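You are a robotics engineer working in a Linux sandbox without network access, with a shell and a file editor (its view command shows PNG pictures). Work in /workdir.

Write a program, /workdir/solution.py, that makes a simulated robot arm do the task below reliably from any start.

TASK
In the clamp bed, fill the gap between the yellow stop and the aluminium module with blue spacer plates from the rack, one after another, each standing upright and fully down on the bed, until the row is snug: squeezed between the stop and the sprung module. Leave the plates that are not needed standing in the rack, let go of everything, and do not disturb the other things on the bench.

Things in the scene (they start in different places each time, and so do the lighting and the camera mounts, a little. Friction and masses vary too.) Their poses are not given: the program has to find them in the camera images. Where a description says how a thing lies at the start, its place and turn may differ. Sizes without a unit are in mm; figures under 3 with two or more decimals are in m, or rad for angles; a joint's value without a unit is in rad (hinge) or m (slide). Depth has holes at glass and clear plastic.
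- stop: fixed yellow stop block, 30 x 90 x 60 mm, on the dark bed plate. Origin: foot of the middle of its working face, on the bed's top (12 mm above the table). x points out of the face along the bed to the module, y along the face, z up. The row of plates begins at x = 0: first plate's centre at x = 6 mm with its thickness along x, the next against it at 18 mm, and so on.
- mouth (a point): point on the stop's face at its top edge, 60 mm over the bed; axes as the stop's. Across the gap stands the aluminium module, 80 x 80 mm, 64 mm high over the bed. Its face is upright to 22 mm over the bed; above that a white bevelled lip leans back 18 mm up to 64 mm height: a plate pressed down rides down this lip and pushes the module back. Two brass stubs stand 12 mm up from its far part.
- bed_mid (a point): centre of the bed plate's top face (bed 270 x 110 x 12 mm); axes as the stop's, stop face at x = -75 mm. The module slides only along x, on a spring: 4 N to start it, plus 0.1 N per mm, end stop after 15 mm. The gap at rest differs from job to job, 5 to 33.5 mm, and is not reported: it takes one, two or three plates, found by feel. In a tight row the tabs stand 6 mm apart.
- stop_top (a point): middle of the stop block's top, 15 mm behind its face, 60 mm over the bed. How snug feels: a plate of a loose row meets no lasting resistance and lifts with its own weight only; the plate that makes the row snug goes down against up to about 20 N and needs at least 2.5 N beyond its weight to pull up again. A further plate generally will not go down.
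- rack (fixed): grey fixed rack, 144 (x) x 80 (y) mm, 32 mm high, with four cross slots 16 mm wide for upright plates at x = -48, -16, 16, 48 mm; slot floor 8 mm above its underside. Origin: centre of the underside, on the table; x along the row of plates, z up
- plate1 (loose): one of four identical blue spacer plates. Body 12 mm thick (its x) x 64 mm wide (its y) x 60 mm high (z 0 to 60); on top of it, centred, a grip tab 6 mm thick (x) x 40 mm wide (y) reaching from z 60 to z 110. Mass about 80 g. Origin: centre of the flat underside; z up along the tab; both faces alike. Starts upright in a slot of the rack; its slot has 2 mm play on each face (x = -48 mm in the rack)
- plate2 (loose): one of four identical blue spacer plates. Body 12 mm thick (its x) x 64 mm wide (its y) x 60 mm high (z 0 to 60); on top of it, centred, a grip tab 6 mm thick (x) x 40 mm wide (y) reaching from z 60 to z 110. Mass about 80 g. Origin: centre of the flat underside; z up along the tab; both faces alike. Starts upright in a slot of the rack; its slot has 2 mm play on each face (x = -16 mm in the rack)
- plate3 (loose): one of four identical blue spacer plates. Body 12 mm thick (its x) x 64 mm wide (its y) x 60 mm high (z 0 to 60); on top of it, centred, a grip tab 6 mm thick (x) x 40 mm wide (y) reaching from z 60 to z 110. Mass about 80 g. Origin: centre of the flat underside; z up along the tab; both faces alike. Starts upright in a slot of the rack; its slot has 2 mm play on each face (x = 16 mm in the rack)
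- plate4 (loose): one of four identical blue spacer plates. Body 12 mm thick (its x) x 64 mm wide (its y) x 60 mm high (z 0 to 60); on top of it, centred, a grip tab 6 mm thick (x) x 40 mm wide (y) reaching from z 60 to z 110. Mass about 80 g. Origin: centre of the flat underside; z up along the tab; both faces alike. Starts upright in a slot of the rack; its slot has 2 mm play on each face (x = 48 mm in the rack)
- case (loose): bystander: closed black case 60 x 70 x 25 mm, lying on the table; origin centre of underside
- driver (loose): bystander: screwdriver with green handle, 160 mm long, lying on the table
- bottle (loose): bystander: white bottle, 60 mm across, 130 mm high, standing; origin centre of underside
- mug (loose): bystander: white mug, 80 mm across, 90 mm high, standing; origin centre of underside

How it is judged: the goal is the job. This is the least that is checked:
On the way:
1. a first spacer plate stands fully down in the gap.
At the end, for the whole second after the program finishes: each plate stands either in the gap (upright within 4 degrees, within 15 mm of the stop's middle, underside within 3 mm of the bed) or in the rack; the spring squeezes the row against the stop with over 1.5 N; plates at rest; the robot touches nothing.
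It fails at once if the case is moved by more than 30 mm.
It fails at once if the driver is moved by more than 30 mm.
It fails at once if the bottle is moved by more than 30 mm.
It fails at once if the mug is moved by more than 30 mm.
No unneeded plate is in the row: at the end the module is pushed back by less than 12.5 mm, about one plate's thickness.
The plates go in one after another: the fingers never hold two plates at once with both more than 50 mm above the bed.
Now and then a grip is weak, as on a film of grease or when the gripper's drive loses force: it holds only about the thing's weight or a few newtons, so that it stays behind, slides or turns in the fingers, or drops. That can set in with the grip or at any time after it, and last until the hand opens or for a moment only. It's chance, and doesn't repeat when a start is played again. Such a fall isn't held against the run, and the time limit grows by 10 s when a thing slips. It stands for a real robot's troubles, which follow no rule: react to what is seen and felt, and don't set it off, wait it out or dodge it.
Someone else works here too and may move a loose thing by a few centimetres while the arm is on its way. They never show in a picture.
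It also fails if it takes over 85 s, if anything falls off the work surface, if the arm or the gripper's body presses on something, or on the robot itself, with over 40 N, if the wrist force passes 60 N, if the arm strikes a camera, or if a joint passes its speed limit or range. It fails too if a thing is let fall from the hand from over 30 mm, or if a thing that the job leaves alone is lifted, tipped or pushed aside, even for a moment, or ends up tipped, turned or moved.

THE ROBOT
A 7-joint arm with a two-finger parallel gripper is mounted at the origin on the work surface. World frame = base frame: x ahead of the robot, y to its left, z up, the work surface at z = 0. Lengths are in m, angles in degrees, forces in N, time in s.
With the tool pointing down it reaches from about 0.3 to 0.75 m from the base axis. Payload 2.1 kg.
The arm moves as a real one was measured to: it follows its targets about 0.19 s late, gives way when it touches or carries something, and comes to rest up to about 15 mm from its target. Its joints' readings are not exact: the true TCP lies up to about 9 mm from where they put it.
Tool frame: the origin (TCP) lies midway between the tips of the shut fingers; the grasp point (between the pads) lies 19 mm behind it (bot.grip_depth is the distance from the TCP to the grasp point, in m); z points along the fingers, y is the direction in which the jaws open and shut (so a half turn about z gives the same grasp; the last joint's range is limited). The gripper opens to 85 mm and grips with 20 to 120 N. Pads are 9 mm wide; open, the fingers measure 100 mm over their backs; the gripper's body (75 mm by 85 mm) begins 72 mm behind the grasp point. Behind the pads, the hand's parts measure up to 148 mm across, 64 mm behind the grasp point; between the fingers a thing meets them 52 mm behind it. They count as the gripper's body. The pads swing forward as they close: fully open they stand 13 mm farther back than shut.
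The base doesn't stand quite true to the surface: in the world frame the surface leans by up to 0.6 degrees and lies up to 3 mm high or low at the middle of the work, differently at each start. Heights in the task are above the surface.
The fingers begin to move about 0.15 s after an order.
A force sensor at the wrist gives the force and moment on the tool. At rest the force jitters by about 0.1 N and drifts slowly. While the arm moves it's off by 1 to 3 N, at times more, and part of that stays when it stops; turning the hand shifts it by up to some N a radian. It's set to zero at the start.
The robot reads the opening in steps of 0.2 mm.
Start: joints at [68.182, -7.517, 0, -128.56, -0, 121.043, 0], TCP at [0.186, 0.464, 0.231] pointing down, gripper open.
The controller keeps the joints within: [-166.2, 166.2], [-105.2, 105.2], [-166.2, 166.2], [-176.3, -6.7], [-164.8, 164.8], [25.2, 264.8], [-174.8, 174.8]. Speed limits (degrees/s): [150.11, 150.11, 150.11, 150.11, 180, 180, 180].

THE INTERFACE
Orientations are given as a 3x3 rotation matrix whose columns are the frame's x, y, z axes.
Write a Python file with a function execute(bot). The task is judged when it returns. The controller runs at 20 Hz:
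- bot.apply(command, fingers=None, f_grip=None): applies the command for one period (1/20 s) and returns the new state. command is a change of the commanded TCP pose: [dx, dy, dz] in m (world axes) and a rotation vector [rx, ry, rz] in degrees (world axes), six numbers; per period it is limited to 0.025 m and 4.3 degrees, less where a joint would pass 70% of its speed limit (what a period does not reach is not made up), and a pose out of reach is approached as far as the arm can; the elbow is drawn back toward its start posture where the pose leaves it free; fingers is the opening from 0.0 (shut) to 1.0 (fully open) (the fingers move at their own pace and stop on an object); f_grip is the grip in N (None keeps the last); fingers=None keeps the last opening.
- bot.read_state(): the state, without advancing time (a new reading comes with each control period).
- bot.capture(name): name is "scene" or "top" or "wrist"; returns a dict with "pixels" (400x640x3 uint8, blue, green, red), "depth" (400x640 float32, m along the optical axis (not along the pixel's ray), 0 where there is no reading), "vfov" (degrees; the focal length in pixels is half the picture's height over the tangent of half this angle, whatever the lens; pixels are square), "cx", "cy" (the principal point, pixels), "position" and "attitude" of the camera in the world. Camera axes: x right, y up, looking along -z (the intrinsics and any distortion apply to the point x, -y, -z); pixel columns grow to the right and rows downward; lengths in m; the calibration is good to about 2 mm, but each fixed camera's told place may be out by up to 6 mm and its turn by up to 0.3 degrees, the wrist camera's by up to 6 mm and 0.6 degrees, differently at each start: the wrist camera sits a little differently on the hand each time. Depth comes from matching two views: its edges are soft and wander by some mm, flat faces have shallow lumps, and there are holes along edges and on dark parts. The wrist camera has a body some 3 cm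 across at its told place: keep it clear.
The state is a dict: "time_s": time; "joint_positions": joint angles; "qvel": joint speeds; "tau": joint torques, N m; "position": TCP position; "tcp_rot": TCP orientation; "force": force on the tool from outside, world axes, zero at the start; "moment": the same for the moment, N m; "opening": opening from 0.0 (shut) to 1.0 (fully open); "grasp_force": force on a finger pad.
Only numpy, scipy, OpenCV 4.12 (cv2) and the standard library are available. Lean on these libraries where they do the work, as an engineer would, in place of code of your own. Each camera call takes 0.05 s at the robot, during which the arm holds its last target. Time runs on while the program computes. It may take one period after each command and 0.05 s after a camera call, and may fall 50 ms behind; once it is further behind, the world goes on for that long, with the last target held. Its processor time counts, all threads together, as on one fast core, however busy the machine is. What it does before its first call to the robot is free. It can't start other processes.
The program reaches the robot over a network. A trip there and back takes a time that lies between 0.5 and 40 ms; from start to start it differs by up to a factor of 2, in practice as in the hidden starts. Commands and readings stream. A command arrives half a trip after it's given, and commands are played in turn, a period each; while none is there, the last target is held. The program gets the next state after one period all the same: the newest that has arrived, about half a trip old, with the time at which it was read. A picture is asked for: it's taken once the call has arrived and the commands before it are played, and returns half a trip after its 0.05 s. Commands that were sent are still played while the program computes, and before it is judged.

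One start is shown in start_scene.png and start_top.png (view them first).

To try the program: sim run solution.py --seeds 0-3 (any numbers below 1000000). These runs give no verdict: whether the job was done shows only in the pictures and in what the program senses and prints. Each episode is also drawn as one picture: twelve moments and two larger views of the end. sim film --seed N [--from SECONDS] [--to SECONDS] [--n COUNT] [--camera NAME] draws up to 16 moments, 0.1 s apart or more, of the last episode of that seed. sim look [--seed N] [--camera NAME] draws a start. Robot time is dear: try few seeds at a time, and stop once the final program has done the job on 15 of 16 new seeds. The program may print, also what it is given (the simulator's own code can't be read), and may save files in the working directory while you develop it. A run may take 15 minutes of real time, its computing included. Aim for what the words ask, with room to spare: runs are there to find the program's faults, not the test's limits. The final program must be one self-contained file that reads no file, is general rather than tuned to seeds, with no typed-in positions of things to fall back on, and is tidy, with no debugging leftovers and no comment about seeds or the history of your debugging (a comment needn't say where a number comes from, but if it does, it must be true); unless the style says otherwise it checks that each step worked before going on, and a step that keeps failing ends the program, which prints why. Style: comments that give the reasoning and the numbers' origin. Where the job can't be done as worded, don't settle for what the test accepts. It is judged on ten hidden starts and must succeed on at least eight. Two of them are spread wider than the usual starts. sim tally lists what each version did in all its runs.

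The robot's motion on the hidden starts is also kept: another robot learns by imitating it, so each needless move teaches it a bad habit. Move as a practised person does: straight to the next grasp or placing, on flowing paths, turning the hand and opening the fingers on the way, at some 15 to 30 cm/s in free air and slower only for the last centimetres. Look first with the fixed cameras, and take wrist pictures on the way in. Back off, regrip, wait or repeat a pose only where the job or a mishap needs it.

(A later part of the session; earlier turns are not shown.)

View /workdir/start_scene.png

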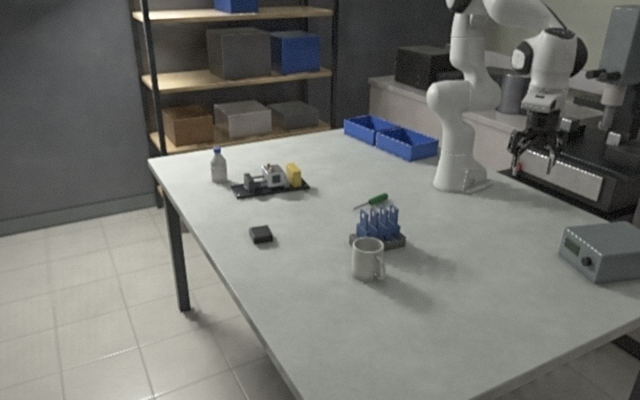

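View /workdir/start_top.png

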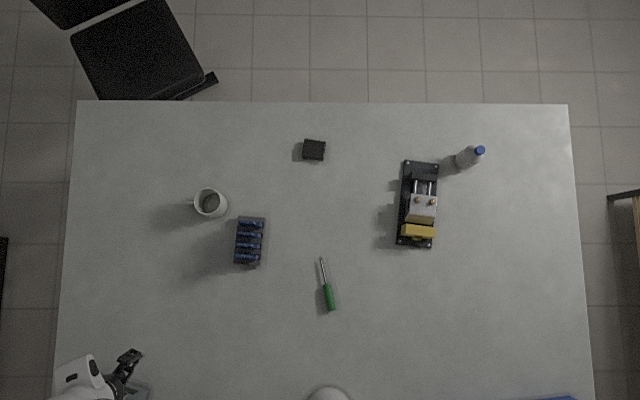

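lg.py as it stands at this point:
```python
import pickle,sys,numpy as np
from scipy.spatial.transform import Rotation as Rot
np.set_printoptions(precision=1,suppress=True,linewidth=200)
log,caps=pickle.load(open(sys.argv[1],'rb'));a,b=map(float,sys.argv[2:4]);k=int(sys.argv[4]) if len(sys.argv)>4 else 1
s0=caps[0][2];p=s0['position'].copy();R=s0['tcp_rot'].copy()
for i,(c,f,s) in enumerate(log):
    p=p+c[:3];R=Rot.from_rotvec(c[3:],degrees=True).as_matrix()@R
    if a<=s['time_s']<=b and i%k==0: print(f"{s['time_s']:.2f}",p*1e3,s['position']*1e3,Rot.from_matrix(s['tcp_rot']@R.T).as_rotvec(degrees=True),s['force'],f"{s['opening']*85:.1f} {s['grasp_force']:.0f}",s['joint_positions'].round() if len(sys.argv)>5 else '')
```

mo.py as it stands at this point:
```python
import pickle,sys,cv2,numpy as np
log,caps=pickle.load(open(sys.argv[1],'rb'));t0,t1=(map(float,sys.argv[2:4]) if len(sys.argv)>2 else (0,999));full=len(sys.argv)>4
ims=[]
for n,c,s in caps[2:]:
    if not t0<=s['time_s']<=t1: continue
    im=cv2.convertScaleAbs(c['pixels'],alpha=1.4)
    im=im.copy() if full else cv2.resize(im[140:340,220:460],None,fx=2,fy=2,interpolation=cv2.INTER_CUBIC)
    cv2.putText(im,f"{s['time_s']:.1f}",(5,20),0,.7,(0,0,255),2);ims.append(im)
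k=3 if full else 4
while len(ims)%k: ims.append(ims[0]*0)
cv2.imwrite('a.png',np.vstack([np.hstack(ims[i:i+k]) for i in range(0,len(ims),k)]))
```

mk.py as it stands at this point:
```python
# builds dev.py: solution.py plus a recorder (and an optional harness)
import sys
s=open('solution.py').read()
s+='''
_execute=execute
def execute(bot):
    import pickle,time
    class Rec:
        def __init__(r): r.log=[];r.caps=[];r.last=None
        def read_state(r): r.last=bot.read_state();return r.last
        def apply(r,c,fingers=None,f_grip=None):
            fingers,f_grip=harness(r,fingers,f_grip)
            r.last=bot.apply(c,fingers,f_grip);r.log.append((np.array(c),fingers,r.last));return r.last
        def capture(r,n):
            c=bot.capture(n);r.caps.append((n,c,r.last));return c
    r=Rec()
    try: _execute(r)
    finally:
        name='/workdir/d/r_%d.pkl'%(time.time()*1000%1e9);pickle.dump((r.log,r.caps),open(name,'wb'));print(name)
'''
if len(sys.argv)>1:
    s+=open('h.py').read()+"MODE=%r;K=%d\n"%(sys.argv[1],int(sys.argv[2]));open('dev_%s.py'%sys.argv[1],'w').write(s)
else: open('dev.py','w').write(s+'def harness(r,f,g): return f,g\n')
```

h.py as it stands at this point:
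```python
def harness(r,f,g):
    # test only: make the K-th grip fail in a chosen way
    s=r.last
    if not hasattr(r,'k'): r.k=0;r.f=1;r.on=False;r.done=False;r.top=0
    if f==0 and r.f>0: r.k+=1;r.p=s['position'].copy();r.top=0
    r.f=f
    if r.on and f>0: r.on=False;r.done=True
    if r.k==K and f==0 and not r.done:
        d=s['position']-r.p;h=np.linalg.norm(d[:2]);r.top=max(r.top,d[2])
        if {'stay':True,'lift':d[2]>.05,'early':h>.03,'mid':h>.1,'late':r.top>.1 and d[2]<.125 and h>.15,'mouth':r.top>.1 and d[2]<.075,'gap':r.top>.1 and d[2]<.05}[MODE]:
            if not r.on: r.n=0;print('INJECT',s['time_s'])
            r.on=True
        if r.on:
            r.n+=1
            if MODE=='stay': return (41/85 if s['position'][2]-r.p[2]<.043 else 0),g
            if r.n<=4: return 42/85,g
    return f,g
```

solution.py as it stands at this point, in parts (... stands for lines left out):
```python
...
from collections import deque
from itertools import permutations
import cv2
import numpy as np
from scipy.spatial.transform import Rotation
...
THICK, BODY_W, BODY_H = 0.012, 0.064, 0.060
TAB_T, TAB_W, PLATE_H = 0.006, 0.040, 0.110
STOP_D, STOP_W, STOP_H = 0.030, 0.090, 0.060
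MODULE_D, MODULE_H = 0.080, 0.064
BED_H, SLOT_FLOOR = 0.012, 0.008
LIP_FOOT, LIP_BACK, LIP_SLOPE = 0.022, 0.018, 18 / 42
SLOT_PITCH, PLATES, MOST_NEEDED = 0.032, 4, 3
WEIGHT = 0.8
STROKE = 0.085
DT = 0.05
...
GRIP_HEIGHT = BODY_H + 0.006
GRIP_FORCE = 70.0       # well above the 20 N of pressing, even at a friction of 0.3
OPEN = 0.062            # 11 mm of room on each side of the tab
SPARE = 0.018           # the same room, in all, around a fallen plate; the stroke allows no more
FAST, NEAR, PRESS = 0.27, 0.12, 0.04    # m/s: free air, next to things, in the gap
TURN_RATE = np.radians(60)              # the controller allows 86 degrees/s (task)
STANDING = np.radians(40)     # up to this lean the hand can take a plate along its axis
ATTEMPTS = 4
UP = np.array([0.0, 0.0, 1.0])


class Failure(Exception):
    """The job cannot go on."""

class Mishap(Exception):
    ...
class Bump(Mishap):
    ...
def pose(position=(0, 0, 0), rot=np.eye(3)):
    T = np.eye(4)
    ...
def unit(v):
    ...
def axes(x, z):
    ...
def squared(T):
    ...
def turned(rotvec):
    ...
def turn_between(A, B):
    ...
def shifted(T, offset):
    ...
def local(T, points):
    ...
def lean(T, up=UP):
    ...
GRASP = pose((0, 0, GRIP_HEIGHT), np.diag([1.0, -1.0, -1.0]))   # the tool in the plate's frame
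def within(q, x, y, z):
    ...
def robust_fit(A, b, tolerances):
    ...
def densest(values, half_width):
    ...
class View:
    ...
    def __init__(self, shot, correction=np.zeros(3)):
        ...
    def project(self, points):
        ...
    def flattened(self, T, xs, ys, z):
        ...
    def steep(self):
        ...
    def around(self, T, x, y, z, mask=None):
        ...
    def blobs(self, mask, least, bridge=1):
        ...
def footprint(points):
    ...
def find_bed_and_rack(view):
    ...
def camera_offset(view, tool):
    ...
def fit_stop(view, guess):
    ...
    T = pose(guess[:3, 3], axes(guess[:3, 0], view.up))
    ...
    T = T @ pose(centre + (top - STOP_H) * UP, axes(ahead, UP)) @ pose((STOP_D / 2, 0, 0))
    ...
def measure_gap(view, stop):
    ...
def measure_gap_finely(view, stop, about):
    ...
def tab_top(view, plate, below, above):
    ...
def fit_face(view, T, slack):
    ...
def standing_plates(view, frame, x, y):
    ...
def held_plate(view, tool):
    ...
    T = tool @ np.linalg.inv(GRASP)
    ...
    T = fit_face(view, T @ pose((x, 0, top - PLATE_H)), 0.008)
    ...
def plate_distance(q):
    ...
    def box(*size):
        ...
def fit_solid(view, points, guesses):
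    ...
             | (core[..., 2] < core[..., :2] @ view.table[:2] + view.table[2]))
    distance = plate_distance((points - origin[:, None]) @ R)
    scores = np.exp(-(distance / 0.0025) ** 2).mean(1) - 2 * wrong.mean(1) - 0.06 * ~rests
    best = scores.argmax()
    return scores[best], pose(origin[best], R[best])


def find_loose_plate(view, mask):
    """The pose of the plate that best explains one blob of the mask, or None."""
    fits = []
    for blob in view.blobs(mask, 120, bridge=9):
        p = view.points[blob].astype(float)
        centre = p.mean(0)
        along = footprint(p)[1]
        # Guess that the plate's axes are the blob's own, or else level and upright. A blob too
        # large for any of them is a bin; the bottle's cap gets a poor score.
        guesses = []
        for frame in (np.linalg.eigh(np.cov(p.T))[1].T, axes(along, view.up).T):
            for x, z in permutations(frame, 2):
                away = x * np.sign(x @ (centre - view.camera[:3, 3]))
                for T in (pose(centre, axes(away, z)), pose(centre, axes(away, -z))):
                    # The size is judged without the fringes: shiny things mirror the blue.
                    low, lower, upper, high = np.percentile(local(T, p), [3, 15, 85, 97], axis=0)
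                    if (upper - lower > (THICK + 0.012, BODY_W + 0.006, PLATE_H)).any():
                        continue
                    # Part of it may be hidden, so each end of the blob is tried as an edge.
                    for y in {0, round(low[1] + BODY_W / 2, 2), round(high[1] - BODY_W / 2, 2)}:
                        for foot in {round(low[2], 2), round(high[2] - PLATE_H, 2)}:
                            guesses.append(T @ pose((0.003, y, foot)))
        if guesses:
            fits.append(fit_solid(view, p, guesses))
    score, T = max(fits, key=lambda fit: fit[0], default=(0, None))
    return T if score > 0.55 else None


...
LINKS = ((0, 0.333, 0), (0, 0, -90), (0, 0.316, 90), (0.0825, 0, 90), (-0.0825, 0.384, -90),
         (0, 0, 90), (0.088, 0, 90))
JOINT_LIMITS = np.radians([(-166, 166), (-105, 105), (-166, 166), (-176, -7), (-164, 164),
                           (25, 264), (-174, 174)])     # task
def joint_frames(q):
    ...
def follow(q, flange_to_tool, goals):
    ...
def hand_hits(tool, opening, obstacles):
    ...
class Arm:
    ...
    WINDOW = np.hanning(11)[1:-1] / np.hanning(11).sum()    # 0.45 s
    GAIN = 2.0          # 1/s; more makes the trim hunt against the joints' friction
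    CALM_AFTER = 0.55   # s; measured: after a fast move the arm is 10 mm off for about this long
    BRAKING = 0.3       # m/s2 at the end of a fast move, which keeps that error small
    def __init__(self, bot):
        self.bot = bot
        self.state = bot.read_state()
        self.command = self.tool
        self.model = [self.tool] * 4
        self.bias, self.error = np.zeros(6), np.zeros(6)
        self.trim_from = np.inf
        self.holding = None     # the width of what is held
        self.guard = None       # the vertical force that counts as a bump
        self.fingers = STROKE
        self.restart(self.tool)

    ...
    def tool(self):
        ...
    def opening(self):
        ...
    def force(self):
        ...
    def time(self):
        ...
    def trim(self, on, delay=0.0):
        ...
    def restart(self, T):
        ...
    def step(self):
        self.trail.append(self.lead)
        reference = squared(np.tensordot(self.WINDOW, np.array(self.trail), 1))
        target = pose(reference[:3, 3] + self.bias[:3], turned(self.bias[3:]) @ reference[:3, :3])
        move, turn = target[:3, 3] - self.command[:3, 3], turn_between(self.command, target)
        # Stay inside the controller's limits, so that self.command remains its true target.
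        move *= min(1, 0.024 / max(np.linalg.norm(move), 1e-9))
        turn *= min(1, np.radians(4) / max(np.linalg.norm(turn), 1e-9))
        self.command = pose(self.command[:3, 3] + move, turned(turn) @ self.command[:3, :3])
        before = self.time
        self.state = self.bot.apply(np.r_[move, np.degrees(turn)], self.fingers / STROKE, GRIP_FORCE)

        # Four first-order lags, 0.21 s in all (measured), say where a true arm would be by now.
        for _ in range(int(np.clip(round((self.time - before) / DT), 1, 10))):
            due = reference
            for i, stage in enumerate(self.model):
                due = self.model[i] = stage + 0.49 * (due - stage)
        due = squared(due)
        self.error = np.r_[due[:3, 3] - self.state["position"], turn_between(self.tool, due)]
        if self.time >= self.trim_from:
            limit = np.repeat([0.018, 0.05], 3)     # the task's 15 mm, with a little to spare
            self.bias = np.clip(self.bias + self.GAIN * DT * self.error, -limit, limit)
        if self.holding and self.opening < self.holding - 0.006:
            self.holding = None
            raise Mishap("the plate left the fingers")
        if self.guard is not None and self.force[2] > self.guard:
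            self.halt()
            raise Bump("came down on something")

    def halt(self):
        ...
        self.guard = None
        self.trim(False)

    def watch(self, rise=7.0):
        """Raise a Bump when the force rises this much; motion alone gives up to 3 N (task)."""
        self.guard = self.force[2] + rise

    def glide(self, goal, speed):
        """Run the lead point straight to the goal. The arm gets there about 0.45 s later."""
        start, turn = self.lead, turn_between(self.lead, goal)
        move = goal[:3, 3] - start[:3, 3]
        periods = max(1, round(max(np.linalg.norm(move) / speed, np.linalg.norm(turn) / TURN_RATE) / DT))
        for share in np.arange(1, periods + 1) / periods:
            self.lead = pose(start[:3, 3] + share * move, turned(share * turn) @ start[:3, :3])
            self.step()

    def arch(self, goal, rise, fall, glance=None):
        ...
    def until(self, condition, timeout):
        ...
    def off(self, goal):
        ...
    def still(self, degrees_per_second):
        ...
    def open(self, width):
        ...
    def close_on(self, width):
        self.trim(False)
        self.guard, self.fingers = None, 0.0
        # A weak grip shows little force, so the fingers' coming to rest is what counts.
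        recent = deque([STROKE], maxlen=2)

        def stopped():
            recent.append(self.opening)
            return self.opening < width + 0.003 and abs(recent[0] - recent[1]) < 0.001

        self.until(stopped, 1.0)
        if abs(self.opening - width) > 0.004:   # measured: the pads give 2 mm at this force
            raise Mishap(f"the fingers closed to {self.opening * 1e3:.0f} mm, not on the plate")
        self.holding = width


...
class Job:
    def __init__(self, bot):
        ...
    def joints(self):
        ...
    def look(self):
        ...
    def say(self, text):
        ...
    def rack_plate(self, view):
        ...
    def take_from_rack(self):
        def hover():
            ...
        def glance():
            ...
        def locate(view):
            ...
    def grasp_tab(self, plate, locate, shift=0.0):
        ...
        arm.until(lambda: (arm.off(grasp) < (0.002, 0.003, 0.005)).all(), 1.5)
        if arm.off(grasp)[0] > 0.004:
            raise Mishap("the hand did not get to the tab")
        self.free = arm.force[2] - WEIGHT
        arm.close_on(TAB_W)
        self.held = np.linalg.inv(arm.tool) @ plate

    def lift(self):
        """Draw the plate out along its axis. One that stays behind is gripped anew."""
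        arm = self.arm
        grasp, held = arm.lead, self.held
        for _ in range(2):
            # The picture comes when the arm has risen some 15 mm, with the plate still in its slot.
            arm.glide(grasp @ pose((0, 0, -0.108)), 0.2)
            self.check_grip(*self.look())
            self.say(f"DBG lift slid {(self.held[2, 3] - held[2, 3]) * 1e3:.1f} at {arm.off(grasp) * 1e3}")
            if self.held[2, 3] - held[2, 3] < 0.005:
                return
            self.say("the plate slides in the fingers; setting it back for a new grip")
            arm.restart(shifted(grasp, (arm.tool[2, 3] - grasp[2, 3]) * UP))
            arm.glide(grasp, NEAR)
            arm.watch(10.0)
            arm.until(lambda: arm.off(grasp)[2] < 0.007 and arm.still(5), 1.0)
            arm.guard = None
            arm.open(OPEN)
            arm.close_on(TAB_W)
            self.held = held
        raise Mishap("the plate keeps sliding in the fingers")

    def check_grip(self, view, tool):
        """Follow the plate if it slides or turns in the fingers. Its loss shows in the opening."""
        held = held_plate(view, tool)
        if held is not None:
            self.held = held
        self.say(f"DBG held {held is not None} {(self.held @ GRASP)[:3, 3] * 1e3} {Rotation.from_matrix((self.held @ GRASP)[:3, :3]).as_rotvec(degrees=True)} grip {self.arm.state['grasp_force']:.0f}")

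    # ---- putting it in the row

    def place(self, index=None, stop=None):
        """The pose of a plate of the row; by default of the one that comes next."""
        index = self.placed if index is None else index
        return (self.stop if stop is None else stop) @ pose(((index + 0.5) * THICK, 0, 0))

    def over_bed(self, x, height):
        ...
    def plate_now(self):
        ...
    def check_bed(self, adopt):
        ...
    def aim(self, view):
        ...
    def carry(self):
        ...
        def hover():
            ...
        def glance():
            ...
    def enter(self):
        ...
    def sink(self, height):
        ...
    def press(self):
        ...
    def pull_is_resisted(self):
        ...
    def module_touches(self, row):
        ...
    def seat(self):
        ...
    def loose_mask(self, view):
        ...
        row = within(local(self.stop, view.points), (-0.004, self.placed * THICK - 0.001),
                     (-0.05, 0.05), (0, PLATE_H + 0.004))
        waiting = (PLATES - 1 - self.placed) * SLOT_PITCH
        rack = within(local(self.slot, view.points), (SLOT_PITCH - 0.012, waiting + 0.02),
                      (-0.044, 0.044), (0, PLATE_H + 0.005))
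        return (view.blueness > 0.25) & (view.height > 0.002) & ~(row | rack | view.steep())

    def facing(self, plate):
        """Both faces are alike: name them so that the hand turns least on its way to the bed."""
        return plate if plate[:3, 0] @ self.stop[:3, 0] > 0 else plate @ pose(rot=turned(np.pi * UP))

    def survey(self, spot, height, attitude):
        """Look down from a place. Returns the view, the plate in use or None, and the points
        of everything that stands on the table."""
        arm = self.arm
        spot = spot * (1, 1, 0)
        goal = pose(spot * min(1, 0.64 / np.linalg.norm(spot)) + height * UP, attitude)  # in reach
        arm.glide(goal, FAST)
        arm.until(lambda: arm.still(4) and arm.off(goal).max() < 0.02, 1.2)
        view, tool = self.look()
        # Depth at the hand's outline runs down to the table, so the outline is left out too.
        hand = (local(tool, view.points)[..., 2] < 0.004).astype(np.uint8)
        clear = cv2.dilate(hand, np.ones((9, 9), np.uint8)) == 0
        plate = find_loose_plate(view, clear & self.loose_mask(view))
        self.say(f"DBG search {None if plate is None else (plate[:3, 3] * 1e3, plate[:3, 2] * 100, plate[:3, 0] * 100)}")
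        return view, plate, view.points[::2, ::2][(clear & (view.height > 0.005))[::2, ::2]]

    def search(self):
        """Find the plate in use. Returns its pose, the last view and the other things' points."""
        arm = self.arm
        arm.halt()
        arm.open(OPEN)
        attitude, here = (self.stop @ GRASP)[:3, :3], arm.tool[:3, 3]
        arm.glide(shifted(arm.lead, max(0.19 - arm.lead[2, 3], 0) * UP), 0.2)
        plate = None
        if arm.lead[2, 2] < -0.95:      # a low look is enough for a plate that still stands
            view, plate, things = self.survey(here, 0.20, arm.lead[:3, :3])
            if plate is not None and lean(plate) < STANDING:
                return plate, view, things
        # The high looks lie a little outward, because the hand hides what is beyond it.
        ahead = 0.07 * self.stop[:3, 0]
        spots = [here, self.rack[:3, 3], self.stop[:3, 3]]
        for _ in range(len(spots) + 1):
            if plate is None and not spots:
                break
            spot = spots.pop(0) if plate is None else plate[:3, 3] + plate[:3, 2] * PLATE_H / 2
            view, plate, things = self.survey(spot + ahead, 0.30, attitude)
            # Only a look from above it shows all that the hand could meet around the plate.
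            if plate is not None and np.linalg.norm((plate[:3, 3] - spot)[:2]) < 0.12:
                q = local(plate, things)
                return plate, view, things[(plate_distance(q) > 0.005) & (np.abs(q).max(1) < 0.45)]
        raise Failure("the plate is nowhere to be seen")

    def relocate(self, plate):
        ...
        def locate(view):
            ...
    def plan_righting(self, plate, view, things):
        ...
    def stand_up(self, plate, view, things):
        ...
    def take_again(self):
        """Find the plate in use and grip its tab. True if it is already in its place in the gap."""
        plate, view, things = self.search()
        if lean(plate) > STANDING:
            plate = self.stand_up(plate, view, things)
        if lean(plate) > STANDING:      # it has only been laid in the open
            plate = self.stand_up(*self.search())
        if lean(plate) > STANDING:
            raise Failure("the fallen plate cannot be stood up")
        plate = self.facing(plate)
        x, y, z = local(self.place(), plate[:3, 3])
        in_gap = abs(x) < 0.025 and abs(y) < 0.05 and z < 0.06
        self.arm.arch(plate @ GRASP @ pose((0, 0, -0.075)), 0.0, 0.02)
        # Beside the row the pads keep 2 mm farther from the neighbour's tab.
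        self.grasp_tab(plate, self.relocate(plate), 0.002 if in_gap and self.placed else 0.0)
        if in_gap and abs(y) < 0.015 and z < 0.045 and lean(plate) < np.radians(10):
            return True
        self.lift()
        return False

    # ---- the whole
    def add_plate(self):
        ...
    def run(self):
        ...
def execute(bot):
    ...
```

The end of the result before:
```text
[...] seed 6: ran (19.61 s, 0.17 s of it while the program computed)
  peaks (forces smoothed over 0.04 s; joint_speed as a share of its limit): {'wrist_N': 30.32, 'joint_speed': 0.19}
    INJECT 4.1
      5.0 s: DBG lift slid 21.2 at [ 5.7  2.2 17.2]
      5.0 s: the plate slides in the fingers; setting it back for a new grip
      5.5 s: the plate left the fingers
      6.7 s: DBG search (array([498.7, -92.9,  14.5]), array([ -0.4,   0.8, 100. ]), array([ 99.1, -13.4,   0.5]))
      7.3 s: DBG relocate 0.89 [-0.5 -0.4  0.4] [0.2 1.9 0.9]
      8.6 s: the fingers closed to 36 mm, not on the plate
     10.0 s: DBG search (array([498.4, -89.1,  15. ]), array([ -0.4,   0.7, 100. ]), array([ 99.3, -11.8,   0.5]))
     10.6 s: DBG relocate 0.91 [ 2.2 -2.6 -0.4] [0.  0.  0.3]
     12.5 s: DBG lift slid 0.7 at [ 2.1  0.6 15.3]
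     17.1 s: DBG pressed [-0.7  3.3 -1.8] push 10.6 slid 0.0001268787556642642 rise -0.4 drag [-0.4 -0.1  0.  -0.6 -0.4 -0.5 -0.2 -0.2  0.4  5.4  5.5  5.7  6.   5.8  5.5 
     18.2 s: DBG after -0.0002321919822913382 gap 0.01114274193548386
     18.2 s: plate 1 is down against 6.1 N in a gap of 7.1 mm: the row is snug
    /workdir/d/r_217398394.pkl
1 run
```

```bash
cd /workdir; python3 lg.py d/r_217398394.pkl 4.9 5.7;python3 lg.py d/r_217398394.pkl 8.1 8.8; echo; python3 lg.py d/r_217680728.pkl 20.6 22.3 2; python3 mo.py d/r_217680728.pkl 19 31
```

View /workdir/a.png

```text
4.90 [500.4 -87.4 121.6] [499.6 -88.6  83. ] [-0.4  0.5 -0.7] [ 2.7 -4.  -1.6] 41.1 0 
4.95 [500.4 -87.4 131.5] [500.8 -88.3  86.7] [-0.3  0.3 -0.7] [ 2.2 -4.4 -1.2] 41.1 0 
5.00 [500.3 -87.3 141.3] [501.9 -87.7  92.2] [-0.2  0.2 -0.6] [ 3.2 -4.3 -1.2] 41.1 0 
5.05 [500.3 -87.2 151.1] [502.9 -87.2  99.5] [-0.   0.1 -0.5] [ 2.3 -4.7 -0.5] 41.1 0 
5.16 [500.4 -87.5 127.1] [505.  -86.4 120. ] [ 0.2 -0.  -0.2] [ 3.4 -4.2 -0.2] 41.1 0 
5.21 [500.6 -87.7 103.1] [506.  -86.1 129.6] [ 0.3 -0.3 -0.1] [ 2.6 -4.4  1.5] 41.1 0 
5.26 [500.6 -87.7  97.7] [507.3 -86.1 135.9] [ 0.4 -0.8 -0.1] [ 3.2 -4.   3.4] 41.1 0 
5.31 [500.6 -87.7  95.5] [506.9 -86.3 136. ] [ 0.4 -0.9 -0.1] [ 3.4 -4.2  2.9] 41.1 0 
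5.36 [500.6 -87.7  92.6] [505.  -86.6 130.5] [ 0.3 -0.8 -0.2] [ 4.1 -4.   0.4] 41.1 0 
5.41 [500.6 -87.7  89.4] [502.4 -86.9 122.1] [ 0.2 -0.5 -0.2] [ 3.3 -4.6  0.1] 36.3 0 
5.46 [500.6 -87.7  86.4] [507.8 -88.9 121.7] [-0.1 -1.4 -0.2] [ 3.6 -1.6 30.5] 29.0 15 
5.51 [500.6 -87.7 110.4] [512.1 -88.5 124.4] [-0.2 -2.  -0. ] [ 5.1 -3.3 11.6] 21.4 4 
5.56 [500.6 -87.7 121.8] [512.7 -87.3 123.2] [-0.3 -2.1  0.1] [ 4.1 -1.  21. ] 14.1 18 
5.61 [500.6 -87.7 121.8] [514.1 -85.3 123.9] [-0.3 -2.2  0.4] [ 3.8 -1.5 10.6] 17.6 5 
5.66 [500.6 -87.7 121.8] [513.9 -83.6 124.7] [-0.2 -2.1  0.5] [ 3.9 -2.2  6.4] 25.0 3 
8.12 [501.7 -94.   82.7] [499.3 -90.3  96.2] [1.1 0.4 0.6] [ 2.  -4.5 -0.1] 61.9 0 
8.17 [501.6 -94.2  82.4] [499.2 -90.5  91.1] [1.1 0.5 0.6] [ 2.8 -4.2 -0.2] 61.9 0 
8.22 [501.6 -94.5  82.6] [499.2 -90.8  86.9] [1.1 0.6 0.6] [ 2.5 -4.4 -0.8] 61.9 0 
8.27 [501.5 -94.6  83. ] [499.2 -91.2  83.8] [1.1 0.7 0.6] [ 2.8 -4.4 -1.2] 61.9 0 
8.32 [501.5 -94.6  83. ] [499.2 -91.5  81.7] [1.  0.7 0.5] [ 2.6 -4.6 -0.3] 61.9 0 
8.37 [501.5 -94.6  83. ] [499.3 -91.7  80.7] [0.9 0.7 0.5] [ 2.2 -4.6 -0.3] 61.9 0 
8.42 [501.5 -94.6  83. ] [499.4 -91.9  80.5] [0.9 0.7 0.4] [ 2.4 -4.3 -0.5] 57.3 0 
8.47 [501.5 -94.6  83. ] [499.6 -91.9  80.5] [0.9 0.7 0.4] [ 2.3 -4.3 -0.4] 49.9 0 
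8.52 [501.5 -94.6  83. ] [499.7 -92.   80.6] [0.8 0.7 0.4] [ 2.5 -4.2  0.1] 42.4 0 
8.57 [501.5 -94.6  83. ] [500.3 -91.9  80.9] [0.8 0.6 0.4] [ 2.3 -3.9  3.9] 36.1 67 
8.62 [501.5 -94.6  83. ] [500.7 -91.7  81.4] [0.8 0.5 0.4] [ 2.8 -4.3 -0.2] 35.9 65 
8.67 [501.5 -94.6  83. ] [500.6 -91.6  81.3] [0.8 0.5 0.4] [ 2.2 -4.3 -1. ] 35.9 65 
8.72 [501.5 -94.6  83. ] [500.6 -91.7  81.2] [0.8 0.5 0.4] [ 2.4 -4.3 -0.7] 35.9 65 
8.77 [501.5 -94.6  83. ] [500.5 -91.8  81.2] [0.8 0.5 0.4] [ 2.3 -4.3 -0.8] 35.9 65 

20.68 [574.6 150.6  88.9] [571.3 148.7 109. ] [-0.6  0.5 -1.3] [ 3.   1.5 -0.8] 61.9 0 
20.77 [574.7 150.9  85.3] [571.4 148.8  97.5] [-0.7  0.6 -1.2] [ 2.6  0.7 -1.4] 61.9 0 
20.88 [574.8 151.3  85.2] [571.6 148.8  88.6] [-0.8  0.6 -1.1] [ 1.8  1.  -0.7] 61.9 0 
20.98 [574.8 151.4  85.6] [571.9 148.8  83.8] [-0.9  0.7 -0.9] [ 2.6  1.  -0.5] 61.9 0 
21.07 [574.8 151.4  85.6] [572.2 148.7  82.8] [-0.9  0.7 -0.8] [ 1.8  1.4 -0.1] 57.3 0 
21.18 [574.8 151.4  85.6] [572.6 148.8  82.9] [-0.8  0.6 -0.7] [2.3 1.7 0. ] 42.4 0 
21.27 [574.8 151.4  85.6] [573.9 149.   84.5] [-0.8  0.4 -0.6] [ 2.   1.4 -0. ] 37.8 71 
21.38 [574.7 151.9  85.4] [573.7 148.8  84.2] [-0.7  0.5 -0.5] [ 1.9  1.2 -1. ] 37.8 71 
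21.48 [574.4 153.5  84.5] [573.7 148.8  84.2] [-0.5  0.8  0.1] [ 2.2  1.5 -0.9] 39.2 23 
21.57 [573.9 155.6  82.4] [573.7 149.2  84.1] [-0.3  1.2  0.8] [ 2.3  1.4 -0.9] 39.6 9 
21.68 [573.3 156.7  79.6] [573.8 150.7  83.4] [-0.2  1.2  1.2] [1.8 1.5 0.7] 39.6 9 
21.77 [572.9 156.9  76.6] [573.9 152.8  82.6] [-0.2  0.9  1.1] [2.4 1.1 0.3] 39.6 9 
21.88 [572.6 156.9  73.6] [573.1 154.4  81.1] [-0.2  0.7  0.9] [2.1 1.  0.9] 39.6 9 
21.98 [572.5 156.9  70.6] [572.1 155.1  79. ] [-0.2  0.6  0.9] [1.7 0.7 1.3] 39.6 9 
22.07 [572.5 156.9  67.6] [571.6 155.1  76.3] [-0.2  0.6  0.8] [1.7 1.  0.5] 39.6 9 
22.23 [575.4 156.3  76.7] [573.2 154.7  74.7] [-0.1  0.3  0.7] [2.  1.  3.5] 39.7 6
```

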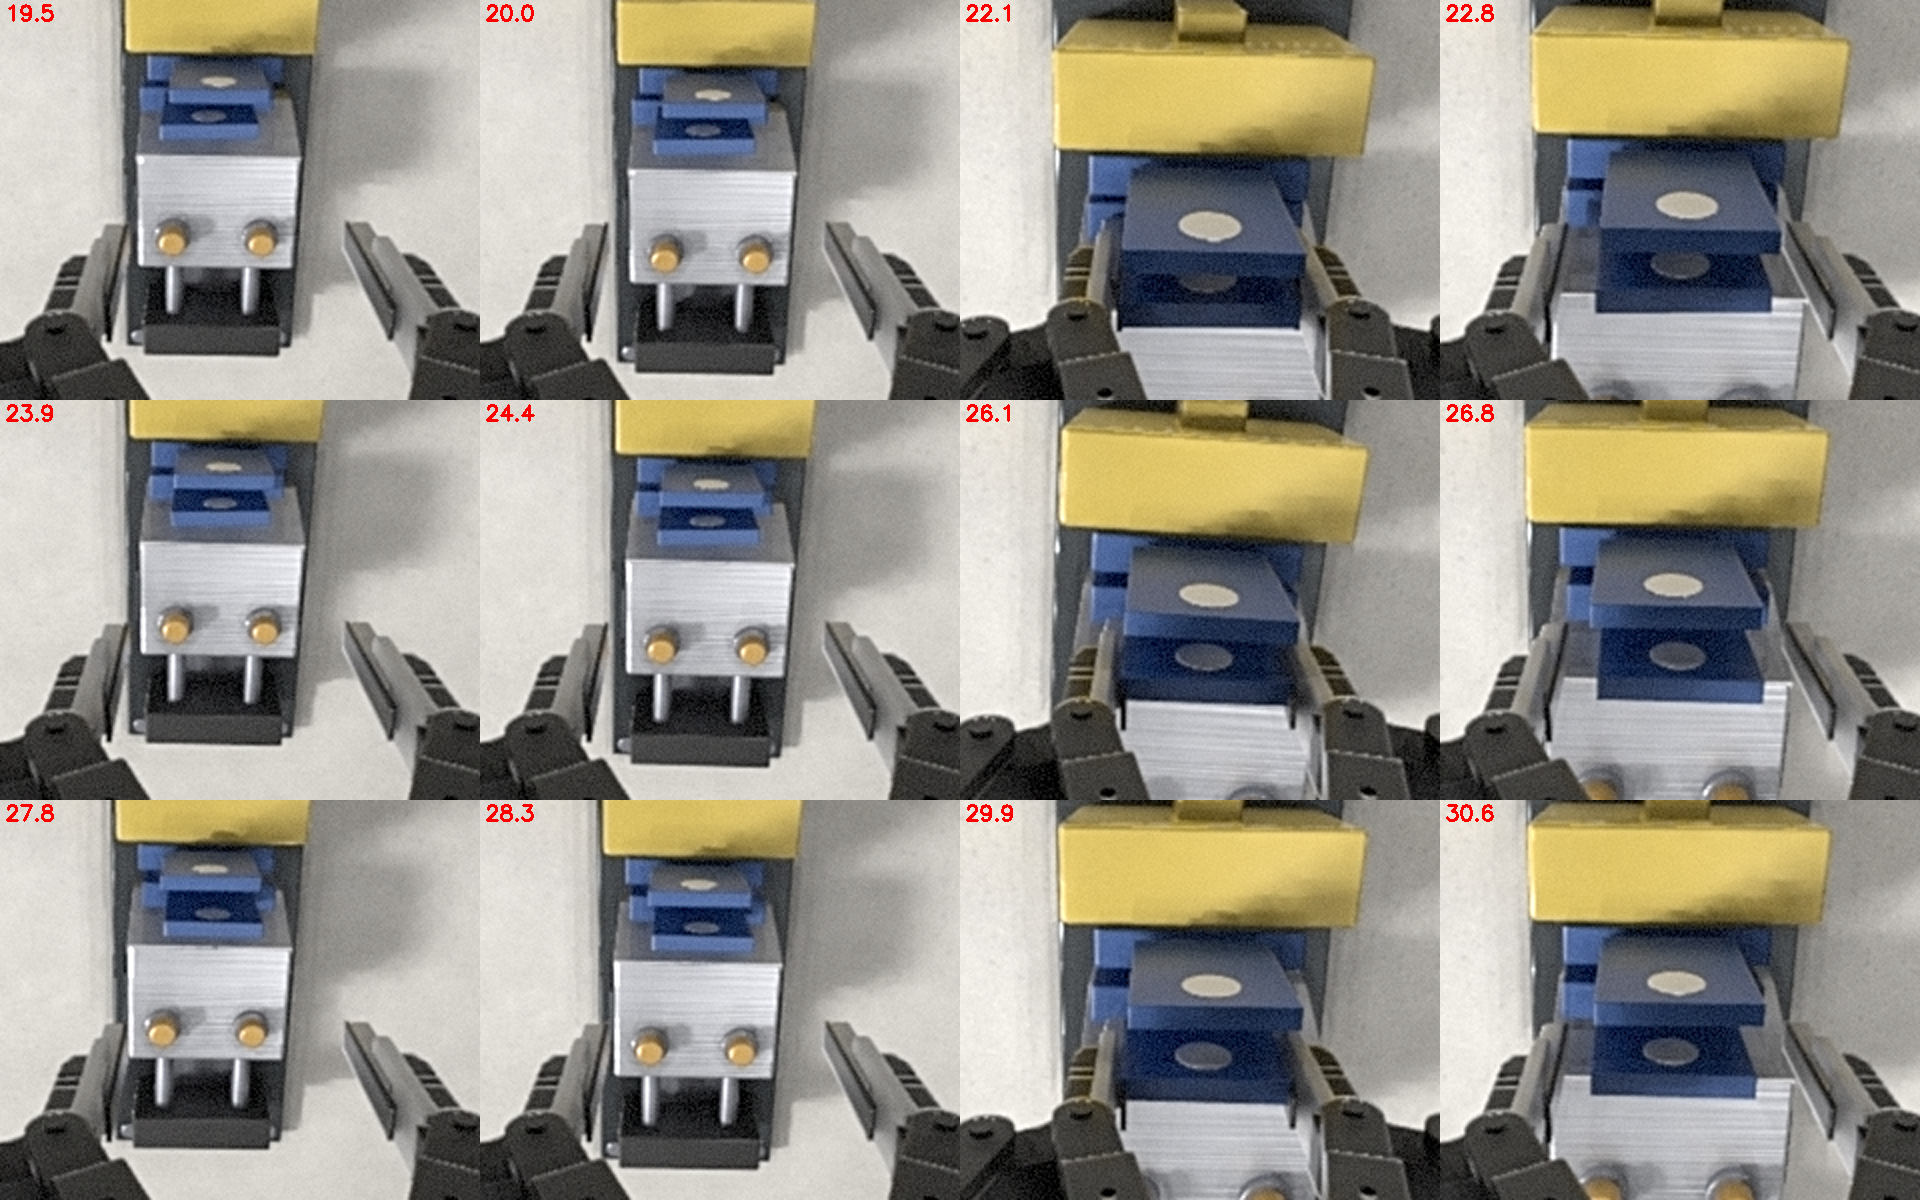

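```bash
cd /workdir; python3 - <<'E'
s=open('solution.py').read()
def rep(a,b):
    global s
    assert s.count(a)==1,a
    s=s.replace(a,b)
def between(a,b,new):
    global s
    i=s.index(a);j=s.index(b,i);s=s[:i]+new+s[j:]
between("    def lift(self)","    def check_grip",'''    def lift(self):
        """Draw the plate out along its axis. If the grip fails while the plate is still in its
        slot, set it back and grip again."""
        arm = self.arm
        grasp, held = arm.lead, self.held

        def weak():
            return arm.state["grasp_force"] < GRIP_FORCE / 2

        for _ in range(ATTEMPTS):
            # Measured: the arm drifts 3 mm outward when it turns from going down to going up.
            # The start is gentle, so that the picture comes at about 10 mm of the slot's 24.
            arm.glide(grasp @ pose((-0.003, 0, -0.050)), 0.1, unless=weak)
            if not weak():
                self.check_grip(*self.look())
                self.say(f"DBG lift slid {(self.held[2, 3] - held[2, 3]) * 1e3:.1f} at {local(grasp, arm.tool[:3, 3]) * 1e3}")
                if self.held[2, 3] - held[2, 3] < 0.004:
                    # From here on the plate passes over the other tabs.
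                    arm.glide(grasp @ pose((-0.003, 0, -0.108)), FAST)
                    return
            self.say(f"the grip is weak or the plate slides; gripping again DBG {arm.state['grasp_force']:.0f}")
            arm.restart(grasp)
            arm.watch(10.0)
            arm.step()
            arm.until(lambda: arm.off(grasp)[2] < 0.008 and arm.still(5), 1.0)
            arm.guard = None
            arm.open(OPEN)
            arm.close_on(TAB_W)
            self.held = held
        raise Failure("the fingers get no firm grip")

''')
rep('''    def glide(self, goal, speed):
        """Run the lead point straight to the goal. The arm gets there about 0.45 s later."""''','''    def glide(self, goal, speed, unless=lambda: False):
        """Run the lead point straight to the goal. The arm gets there about 0.45 s later."""''')
rep('''        for share in np.arange(1, periods + 1) / periods:
''','''        for share in np.arange(1, periods + 1) / periods:
            if unless():
                return
''')
rep('''        if abs(self.opening - width) > 0.004:   # measured: the pads give 2 mm at this force
''','''        # Measured: the pads give 2 to 4 mm at this force.
        if not max(width - 0.006, 0.3 * width) < self.opening < width + 0.004:
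''')
rep("        self.holding = width\n","        self.holding = max(self.opening - 0.005, self.opening / 2)\n")
rep("self.opening < self.holding - 0.006:","self.opening < self.holding:")
rep("# the width of what is held","# the opening under which what is held has gone")
rep('''lean(plate) < np.radians(10):
            return True
''','''lean(plate) < np.radians(10):
            if z < 0.010:       # off the bed, or friction keeps it from coming to the row
                self.arm.glide(self.over_bed(0, 0.020), 0.08)
                self.arm.until(lambda: self.plate_now()[2] > 0.008, 0.8)
            return True
''')
rep("ATTEMPTS = 4","ATTEMPTS = 5")
open('solution.py','w').write(s)
E
sed -i "s/if MODE=='stay': return (41/if MODE=='stay': s['grasp_force']=70;return (41/" h.py
cat > go.sh <<'E'
python3 mk.py $1 $2; sim run dev_$1.py --seeds $3 2>&1 | grep -v "slack\|entered\|drawn\|DBG held\|DBG stop\|printed\|^     \[\|DBG after" | cut -c1-150
E
sh go.sh stay 1 13; sh go.sh mouth 2 10; sh go.sh early 1 22; sh go.sh late 2 17
```

```text
seed 13: ran (31.05 s)
  peaks (forces smoothed over 0.04 s; joint_speed as a share of its limit): {'wrist_N': 10.48, 'joint_speed': 0.21}
    INJECT 3.3083
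      3.7 s: the grip is weak or the plate slides; gripping again DBG 0
      4.9 s: DBG lift slid -0.5 at [ 1.5 -1.8 -0.1]
      9.6 s: DBG pressed [ 0.6  1.2 -0.2] push 13.4 slid -2.7040945790410276e-05 rise 0.2 drag [-0.6 -0.5 -0.4 -0.  -0.4 -0.5 -0.   0.4  0.2  0.5 -0.2
     10.3 s: plate 1 is down against 0.2 N in a gap of 32.4 mm: the row is loose
     14.1 s: DBG lift slid 0.1 at [ 2.2 -0.5 -2.2]
     19.0 s: DBG pressed [ 1.5  1.1 -0.3] push 5.5 slid 9.753274291179892e-05 rise 0.1 drag [ 0.4 -0.1  0.  -0.1  0.2  0.3 -0.   0.3  0.5  0.8  0.4  0
     19.7 s: plate 2 is down against 0.5 N in a gap of 32.8 mm: the row is loose
     23.6 s: DBG lift slid -0.1 at [ 2.7 -0.3 -2.4]
     28.5 s: DBG pressed [ 1.5  0.5 -0.5] push 11.5 slid 0.00011809300091024377 rise 0.0 drag [0.3 0.6 0.4 0.9 0.4 0.3 0.6 0.6 1.2 4.4 4.9 5.5 5.6 5.5
     29.7 s: plate 3 is down against 5.8 N in a gap of 33.0 mm: the row is snug
    /workdir/d/r_217865310.pkl
1 run
seed 10: ran (33.57 s)
  peaks (forces smoothed over 0.04 s; joint_speed as a share of its limit): {'wrist_N': 10.1, 'joint_speed': 0.27}
      5.5 s: DBG lift slid -0.1 at [ 4.8  1.2 -1.8]
     10.3 s: DBG pressed [-0.4 -1.   0. ] push 18.4 slid 0.00022513447476862902 rise 0.1 drag [-0.3 -0.1 -0.4 -0.7 -1.  -0.3  0.2 -0.6  0.1 -0.4  0.2 
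     11.0 s: plate 1 is down against 0.3 N in a gap of 31.4 mm: the row is loose
     14.7 s: the grip is weak or the plate slides; gripping again DBG 30
     15.6 s: the grip is weak or the plate slides; gripping again DBG 27
     16.8 s: DBG lift slid 1.6 at [ 4.9 -0.  -2.7]
     21.5 s: DBG pressed [ 0.3 -1.1  0.3] push 4.2 slid 1.2632283186944648e-05 rise 0.2 drag [-0.2 -0.4 -1.  -1.2 -0.6  0.1 -0.1  0.4  0.1 -0.5 -0.4 -
     22.2 s: plate 2 is down against 0.1 N in a gap of 31.5 mm: the row is loose
     26.1 s: DBG lift slid 0.3 at [ 4.2  0.1 -2.5]
     31.0 s: DBG pressed [-0.3  0.2  0. ] push 7.7 slid 4.030871916772816e-05 rise -0.1 drag [-0.1 -0.2 -0.3 -0.2  0.7  0.7  0.8  1.5  5.2  5.8  5.4  
     32.2 s: plate 3 is down against 5.6 N in a gap of 31.9 mm: the row is snug
    /workdir/d/r_217975252.pkl
1 run
seed 22: ran (41.89 s, 0.36 s of it while the program computed)
  peaks (forces smoothed over 0.04 s; joint_speed as a share of its limit): {'wrist_N': 12.04, 'joint_speed': 0.53}
      4.4 s: DBG lift slid 0.3 at [ 3.4 -2.2 -2.2]
    INJECT 5.2667
      5.7 s: the plate left the fingers
      6.9 s: DBG search (array([490.6, -67.4,   9.2]), array([ 12.3, -99.2,   0.6]), array([  -0. ,   -0.6, -100. ]))
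      8.3 s: DBG search (array([568.6, 143.6,   8.6]), array([  0. ,   0.9, 100. ]), array([96.9, 24.6, -0.3]))
     10.1 s: DBG search (array([496.5, -68.2,   9.8]), array([ 12.1, -99.3,   0.6]), array([   0.3,   -0.6, -100. ]))
     11.7 s: DBG search (array([487.6, -72.1,   9.4]), array([ 14.9, -98.9,   0.8]), array([  -0. ,   -0.8, -100. ]))
     11.7 s: DBG plan [[ 0.3  0.   0.9  0. ]
     14.5 s: DBG relocate 0.93 [ 2.7 -1.8 -1.3] [ 0.1 -0.7 -0.7]
     15.9 s: DBG at lying [-1.1  1.5  0. ]
     20.4 s: DBG set down [-0.4 -2.   1.9] [-0.6 -0.2  0.6]
     22.9 s: DBG relocate 0.93 [ 3.   3.6 -1. ] [0.4 0.1 2.5]
     24.9 s: DBG lift slid -0.1 at [ 2.8 -7.1 -3.6]
     29.7 s: DBG pressed [-0.  -2.9 -0.9] push 5.3 slid 0.000188417244971123 rise -0.1 drag [-1.3  0.1  0.2 -0.6 -0.8 -0.3  0.1 -0.6 -0.5 -0.6 -0.1 -0
     30.4 s: plate 1 is down against -0.1 N in a gap of 19.1 mm: the row is loose
     34.4 s: DBG lift slid 0.4 at [ 3.6  1.7 -2.4]
     39.4 s: DBG pressed [ 0.5 -0.4 -1.1] push 9.5 slid 2.419983771623224e-06 rise -0.2 drag [-0.9  0.   0.3  0.6  0.1  1.4  0.7 -0.  -0.2  5.1  4.9  
     40.5 s: plate 2 is down against 5.6 N in a gap of 19.7 mm: the row is snug
    /workdir/d/r_218099154.pkl
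1 run
seed 17: ran (12.57 s)
  peaks (forces smoothed over 0.04 s; joint_speed as a share of its limit): {'wrist_N': 11.56, 'joint_speed': 0.24}
      5.5 s: DBG lift slid -0.6 at [ 4.2  0.  -1.8]
     10.0 s: DBG pressed [-0.1  0.4 -0.3] push 10.9 slid 7.523012287009856e-05 rise -0.0 drag [ 0.1  0.4 -0.1  0.   0.1  5.1  5.5  5.8  5.7  5.9  6.4 
     11.2 s: plate 1 is down against 6.6 N in a gap of 5.1 mm: the row is snug
    /workdir/d/r_218152732.pkl
1 run
```

```bash
cd /workdir; python3 lg.py d/r_217975252.pkl 14.3 16.8 | awk '{print $1,$(NF-1),$NF}' | tr '\n' ';'; python3 - <<'E'
s=open('solution.py').read()
def rep(a,b):
    global s
    assert s.count(a)==1,a
    s=s.replace(a,b)
rep('''            arm.glide(grasp @ pose((-0.003, 0, -0.050)), 0.1, unless=weak)
''','''            out = grasp @ pose((-0.003, 0, -0.108))     # where it passes over the other tabs
            start = arm.tool
            arm.glide(out, NEAR, unless=lambda: weak() or arm.off(start)[2] > 0.006)
''')
rep('''                    # From here on the plate passes over the other tabs.
                    arm.glide(grasp @ pose((-0.003, 0, -0.108)), FAST)
''','''                    arm.glide(out, FAST)
''')
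rep('''def find_loose_plate(view, mask):
    """The pose of the plate that best explains one blob of the mask, or None."""''','''def find_loose_plate(view, mask, is_other):
    """The pose that best explains one blob of the mask and is not another plate's, or None."""''')
rep("max(fits, key=lambda fit: fit[0], default=(0, None))","max((f for f in fits if not is_other(f[1])), key=lambda f: f[0], default=(0, None))")
rep("clear & self.loose_mask(view))","clear & self.loose_mask(view), self.is_other)")
rep('''    def facing(self''','''    def is_other(self, plate):
        """Whether a pose is that of a plate waiting in the rack or standing in the row. From
        afar these are seen up to 15 mm off (measured), so parts of them escape the mask."""
        waiting = (PLATES - 1 - self.placed) * SLOT_PITCH
        in_rack = within(local(self.slot, plate[:3, 3]), (SLOT_PITCH / 2, waiting + SLOT_PITCH / 2),
                         (-0.03, 0.03), (-0.012, 0.012))
        in_row = within(local(self.stop, plate[:3, 3]), (-0.015, self.placed * THICK),
                        (-0.03, 0.03), (-0.012, 0.012))
        return lean(plate) < np.radians(12) and (in_rack or (in_row and self.placed > 0))

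    def facing(self''')
rep('''            if plate is not None and lean(plate) < STANDING:
''','''            if (plate is not None and lean(plate) < STANDING
                    and np.linalg.norm((plate[:3, 3] - here)[:2]) < 0.08):
''')
open('solution.py','w').write(s)
E
sed -i "s/if f==0 and r.f>0: r.k+=1;/if f==0 and r.f>0: r.k+=(r.k==0 or r.top>.09);/" h.py
sh go.sh stay 1 14; sh go.sh mouth 2 10; sh go.sh late 1 17;  sh go.sh mid 2 8; sh go.sh gap 1 5
```

```text
14.32 49.9 0;14.38 42.4 0;14.43 37.8 70;14.47 37.8 70;14.53 37.8 70;14.57 37.8 70;14.62 37.8 70;14.68 39.0 30;14.72 39.2 21;14.78 39.2 20;14.82 39.2 19;14.88 39.2 19;14.93 44.0 0;14.97 51.4 0;15.03 58.9 0;15.07 61.9 0;15.12 61.9 0;15.18 57.3 0;15.22 49.9 0;15.28 42.4 0;15.32 37.8 71;15.38 37.8 71;15.43 37.8 71;15.47 37.8 71;15.53 37.8 72;15.57 39.0 27;15.62 39.4 17;15.68 39.4 16;15.72 39.4 16;15.78 39.4 16;15.82 44.1 0;15.88 51.4 0;15.93 58.9 0;15.97 61.9 0;16.02 61.9 0;16.07 57.3 0;16.12 49.9 0;16.18 42.4 0;16.23 37.6 72;16.27 37.6 72;16.32 37.6 72;16.38 37.6 72;16.43 37.6 72;16.48 37.6 72;16.52 37.6 72;16.57 37.6 72;16.62 37.6 72;16.68 37.6 72;16.73 37.6 72;16.77 37.6 72;seed 14: ran (21.5 s)
  peaks (forces smoothed over 0.04 s; joint_speed as a share of its limit): {'wrist_N': 11.18, 'joint_speed': 0.2}
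    INJECT 3.3
      3.7 s: the grip is weak or the plate slides; gripping again DBG 0
      4.7 s: the grip is weak or the plate slides; gripping again DBG 28
      5.9 s: DBG lift slid 1.2 at [ 1.5 -0.6 -6.4]
     10.2 s: DBG pressed [1.7 1.4 0. ] push 5.4 slid 6.734529042083659e-05 rise 0.1 drag [ 0.2 -0.4 -0.3 -0.8 -0.6 -0.8 -0.  -0.1  0.3 -0.  -0.7 -0.3 
     10.9 s: plate 1 is down against -0.0 N in a gap of 21.4 mm: the row is loose
     14.5 s: DBG lift slid -0.4 at [ 1.1  0.3 -6.1]
     19.0 s: DBG pressed [0.9 0.6 0.1] push 10.6 slid 4.847565164251e-05 rise 0.3 drag [-0.4 -0.3 -0.5 -0.5 -0.   0.1 -0.1 -0.1  0.3  1.   4.8  4.6  5
     20.1 s: plate 2 is down against 5.8 N in a gap of 21.0 mm: the row is snug
    /workdir/d/r_218251079.pkl
1 run
seed 10: ran (31.72 s)
  peaks (forces smoothed over 0.04 s; joint_speed as a share of its limit): {'wrist_N': 9.21, 'joint_speed': 0.27}
      5.5 s: DBG lift slid -0.0 at [ 4.6  1.8 -6.4]
     10.3 s: DBG pressed [-0.4 -1.   0. ] push 18.3 slid 0.00020061164505962015 rise 0.0 drag [-0.3 -0.1 -0.5 -0.7 -1.  -0.3  0.1 -0.6  0.  -0.5  0.2 
     11.0 s: plate 1 is down against 0.3 N in a gap of 31.5 mm: the row is loose
     15.0 s: DBG lift slid 0.1 at [ 3.5  1.3 -7.2]
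     19.7 s: DBG pressed [-0.1 -0.9  0. ] push 6.9 slid 6.079508258646782e-05 rise 0.1 drag [-0.2  0.2 -0.3 -0.3 -0.4 -0.3 -0.1 -0.7 -0.5 -0.9  0.1 -0
     20.4 s: plate 2 is down against 0.5 N in a gap of 31.5 mm: the row is loose
     24.3 s: DBG lift slid -0.0 at [ 3.7  1.8 -7.7]
     29.2 s: DBG pressed [-0.4  0.4  0.1] push 7.8 slid 0.000181212655558316 rise 0.0 drag [-0.1  0.4  0.3 -1.  -0.8 -0.4 -0.3  0.8  4.4  5.1  5.1  5.
     30.4 s: plate 3 is down against 5.5 N in a gap of 31.8 mm: the row is snug
    /workdir/d/r_218347599.pkl
1 run
seed 17: ran (15.13 s, 0.09 s of it while the program computed)
  peaks (forces smoothed over 0.04 s; joint_speed as a share of its limit): {'wrist_N': 9.82, 'joint_speed': 0.24}
      5.5 s: DBG lift slid -0.7 at [ 4.1  0.6 -6.3]
    INJECT 7.425
      7.9 s: the plate left the fingers
      9.1 s: DBG search (array([538.9,  41.8,  51.7]), array([ -1.2,  -0.9, 100. ]), array([99.5, -9.9,  1.1]))
      9.5 s: DBG relocate 0.89 [-4.  -1.3  0.4] [ 0.  -0.   0.4]
     12.7 s: DBG pressed [ 0.3  1.7 -0.3] push 11.0 slid -0.0005795170408399858 rise 0.1 drag [ 1.4  1.7  1.6  1.7  1.8  2.6  4.8  4.7  4.8  5.5  5.3 
     13.8 s: plate 1 is down against 6.3 N in a gap of 5.1 mm: the row is snug
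    /workdir/d/r_218396221.pkl
1 run
seed 8: ran (21.43 s)
  peaks (forces smoothed over 0.04 s; joint_speed as a share of its limit): {'wrist_N': 11.07, 'joint_speed': 0.21}
      4.9 s: the grip is weak or the plate slides; gripping again DBG 26
      6.2 s: DBG lift slid -1.3 at [ 4.5 -1.8 -5.1]
     10.3 s: DBG pressed [-0.1 -1.   0.2] push 7.7 slid 0.00013562760043731026 rise 0.6 drag [-0.4  0.7 -0.  -0.5 -0.7  0.2 -0.   0.6 -0.7 -0.3 -0.1  
     11.0 s: plate 1 is down against 0.5 N in a gap of 18.2 mm: the row is loose
     14.4 s: DBG lift slid -0.0 at [ 3.4 -0.5 -7.2]
     18.9 s: DBG pressed [-0.5 -0.6 -0.2] push 9.8 slid 9.485579671593414e-05 rise 0.1 drag [-0.4 -0.6 -0.6 -0.3  0.2 -0.4  5.1  3.8  4.5  4.8  5.1  5
     20.1 s: plate 2 is down against 5.4 N in a gap of 18.2 mm: the row is snug
    /workdir/d/r_218464498.pkl
1 run
seed 5: ran (45.37 s, 0.21 s of it while the program computed)
  peaks (forces smoothed over 0.04 s; joint_speed as a share of its limit): {'wrist_N': 30.21, 'joint_speed': 0.3}
      4.0 s: DBG lift slid 0.1 at [ 1.5 -1.3 -4.7]
    INJECT 7.8833
      9.9 s: DBG pressed [28.4  0.4 29.7] push 30.0 slid None rise 30.8 drag [ 0.2 -0.4 -0.3 -0.5  0.6  0.7  0.6  0.4 23.   1.1  5.   7.3  8.1  9.1 10
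     28.4 29.2 30. ]
      9.9 s: DBG pressed [28.4  0.4 29.7] push 30.0 slid None rise 30.6 drag [ 0.2 -0.4 -0.3 -0.5  0.6  0.7  0.6  0.4 23.   1.1  5.   7.3  8.1  9.1 10
     28.4 29.2 30.  30. ]
      9.9 s: DBG pressed [28.4  0.4 29.7] push 30.0 slid None rise 30.3 drag [ 0.2 -0.4 -0.3 -0.5  0.6  0.7  0.6  0.4 23.   1.1  5.   7.3  8.1  9.1 10
     28.4 29.2 30.  30.  30. ]
      9.9 s: DBG pressed [28.4  0.4 29.7] push 30.0 slid None rise 30.0 drag [ 0.2 -0.4 -0.3 -0.5  0.6  0.7  0.6  0.4 23.   1.1  5.   7.3  8.1  9.1 10
     28.4 29.2 30.  30.  30.  30. ]
      9.9 s: DBG pressed [28.4  0.4 29.7] push 30.0 slid None rise 29.8 drag [ 0.2 -0.4 -0.3 -0.5  0.6  0.7  0.6  0.4 23.   1.1  5.   7.3  8.1  9.1 10
     28.4 29.2 30.  30.  30.  30.  30. ]
     10.5 s: the plate stays 30 mm above the bed
     11.6 s: DBG search (array([ 527. , -196.1,   12.8]), array([ -0.7,  -0.1, 100. ]), array([ 99.1, -13.3,   0.7]))
     12.1 s: DBG relocate 0.89 [ 4.5 -0.6 -0.2] [ 0.   0.  -0.6]
     13.9 s: the fingers closed to 0 mm, not on the plate
     15.3 s: DBG search (array([ 634. , -370.2,  124.2]), array([ 97.8, -20.7,   0.6]), array([   0.6,   -0.4, -100. ]))
     16.6 s: DBG search (array([ 531.1, -199.4,   11.1]), array([-5.6,  3.2, 99.8]), array([ 98.1, -18.2,   6.1]))
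     17.7 s: DBG search (array([ 530.9, -199.5,   12. ]), array([ -0.7,  -0. , 100. ]), array([-99.2,  12.3,  -0.7]))
     18.9 s: DBG relocate 0.90 [-3.5  2.6  0.2] [ 0.1 -0.   0.7]
     22.3 s: DBG pressed [-0.6 -2.5 -0.7] push 4.7 slid 0.0006545472761572274 rise 0.1 drag [ 0.2  0.5  0.4  0.5  0.   0.2 -0.1 -0.4 -0.2  0.3  0.  -0
     23.0 s: plate 1 is down against 0.4 N in a gap of 33.0 mm: the row is loose
     27.4 s: DBG lift slid -0.2 at [ 3.  -2.1 -6.8]
     32.5 s: DBG pressed [ 0.8  0.9 -0.5] push 5.0 slid -8.220115021781438e-05 rise -0.0 drag [-0.6 -0.7 -0.   0.1 -0.7 -0.1 -0.4 -0.  -0.4 -0.7 -0.8 
     33.2 s: plate 2 is down against -0.1 N in a gap of 33.0 mm: the row is loose
     37.5 s: DBG lift slid -0.1 at [ 3.2 -1.6 -7.1]
     42.8 s: DBG pressed [ 1.1  1.2 -0.5] push 8.1 slid 0.00017367583622156235 rise -0.0 drag [ 0.5 -0.3 -0.4  0.3 -0.1 -0.2 -0.3  0.2  0.4  0.   4.4 
     44.0 s: plate 3 is down against 5.0 N in a gap of 33.5 mm: the row is snug
    /workdir/d/r_218587728.pkl
1 run
```

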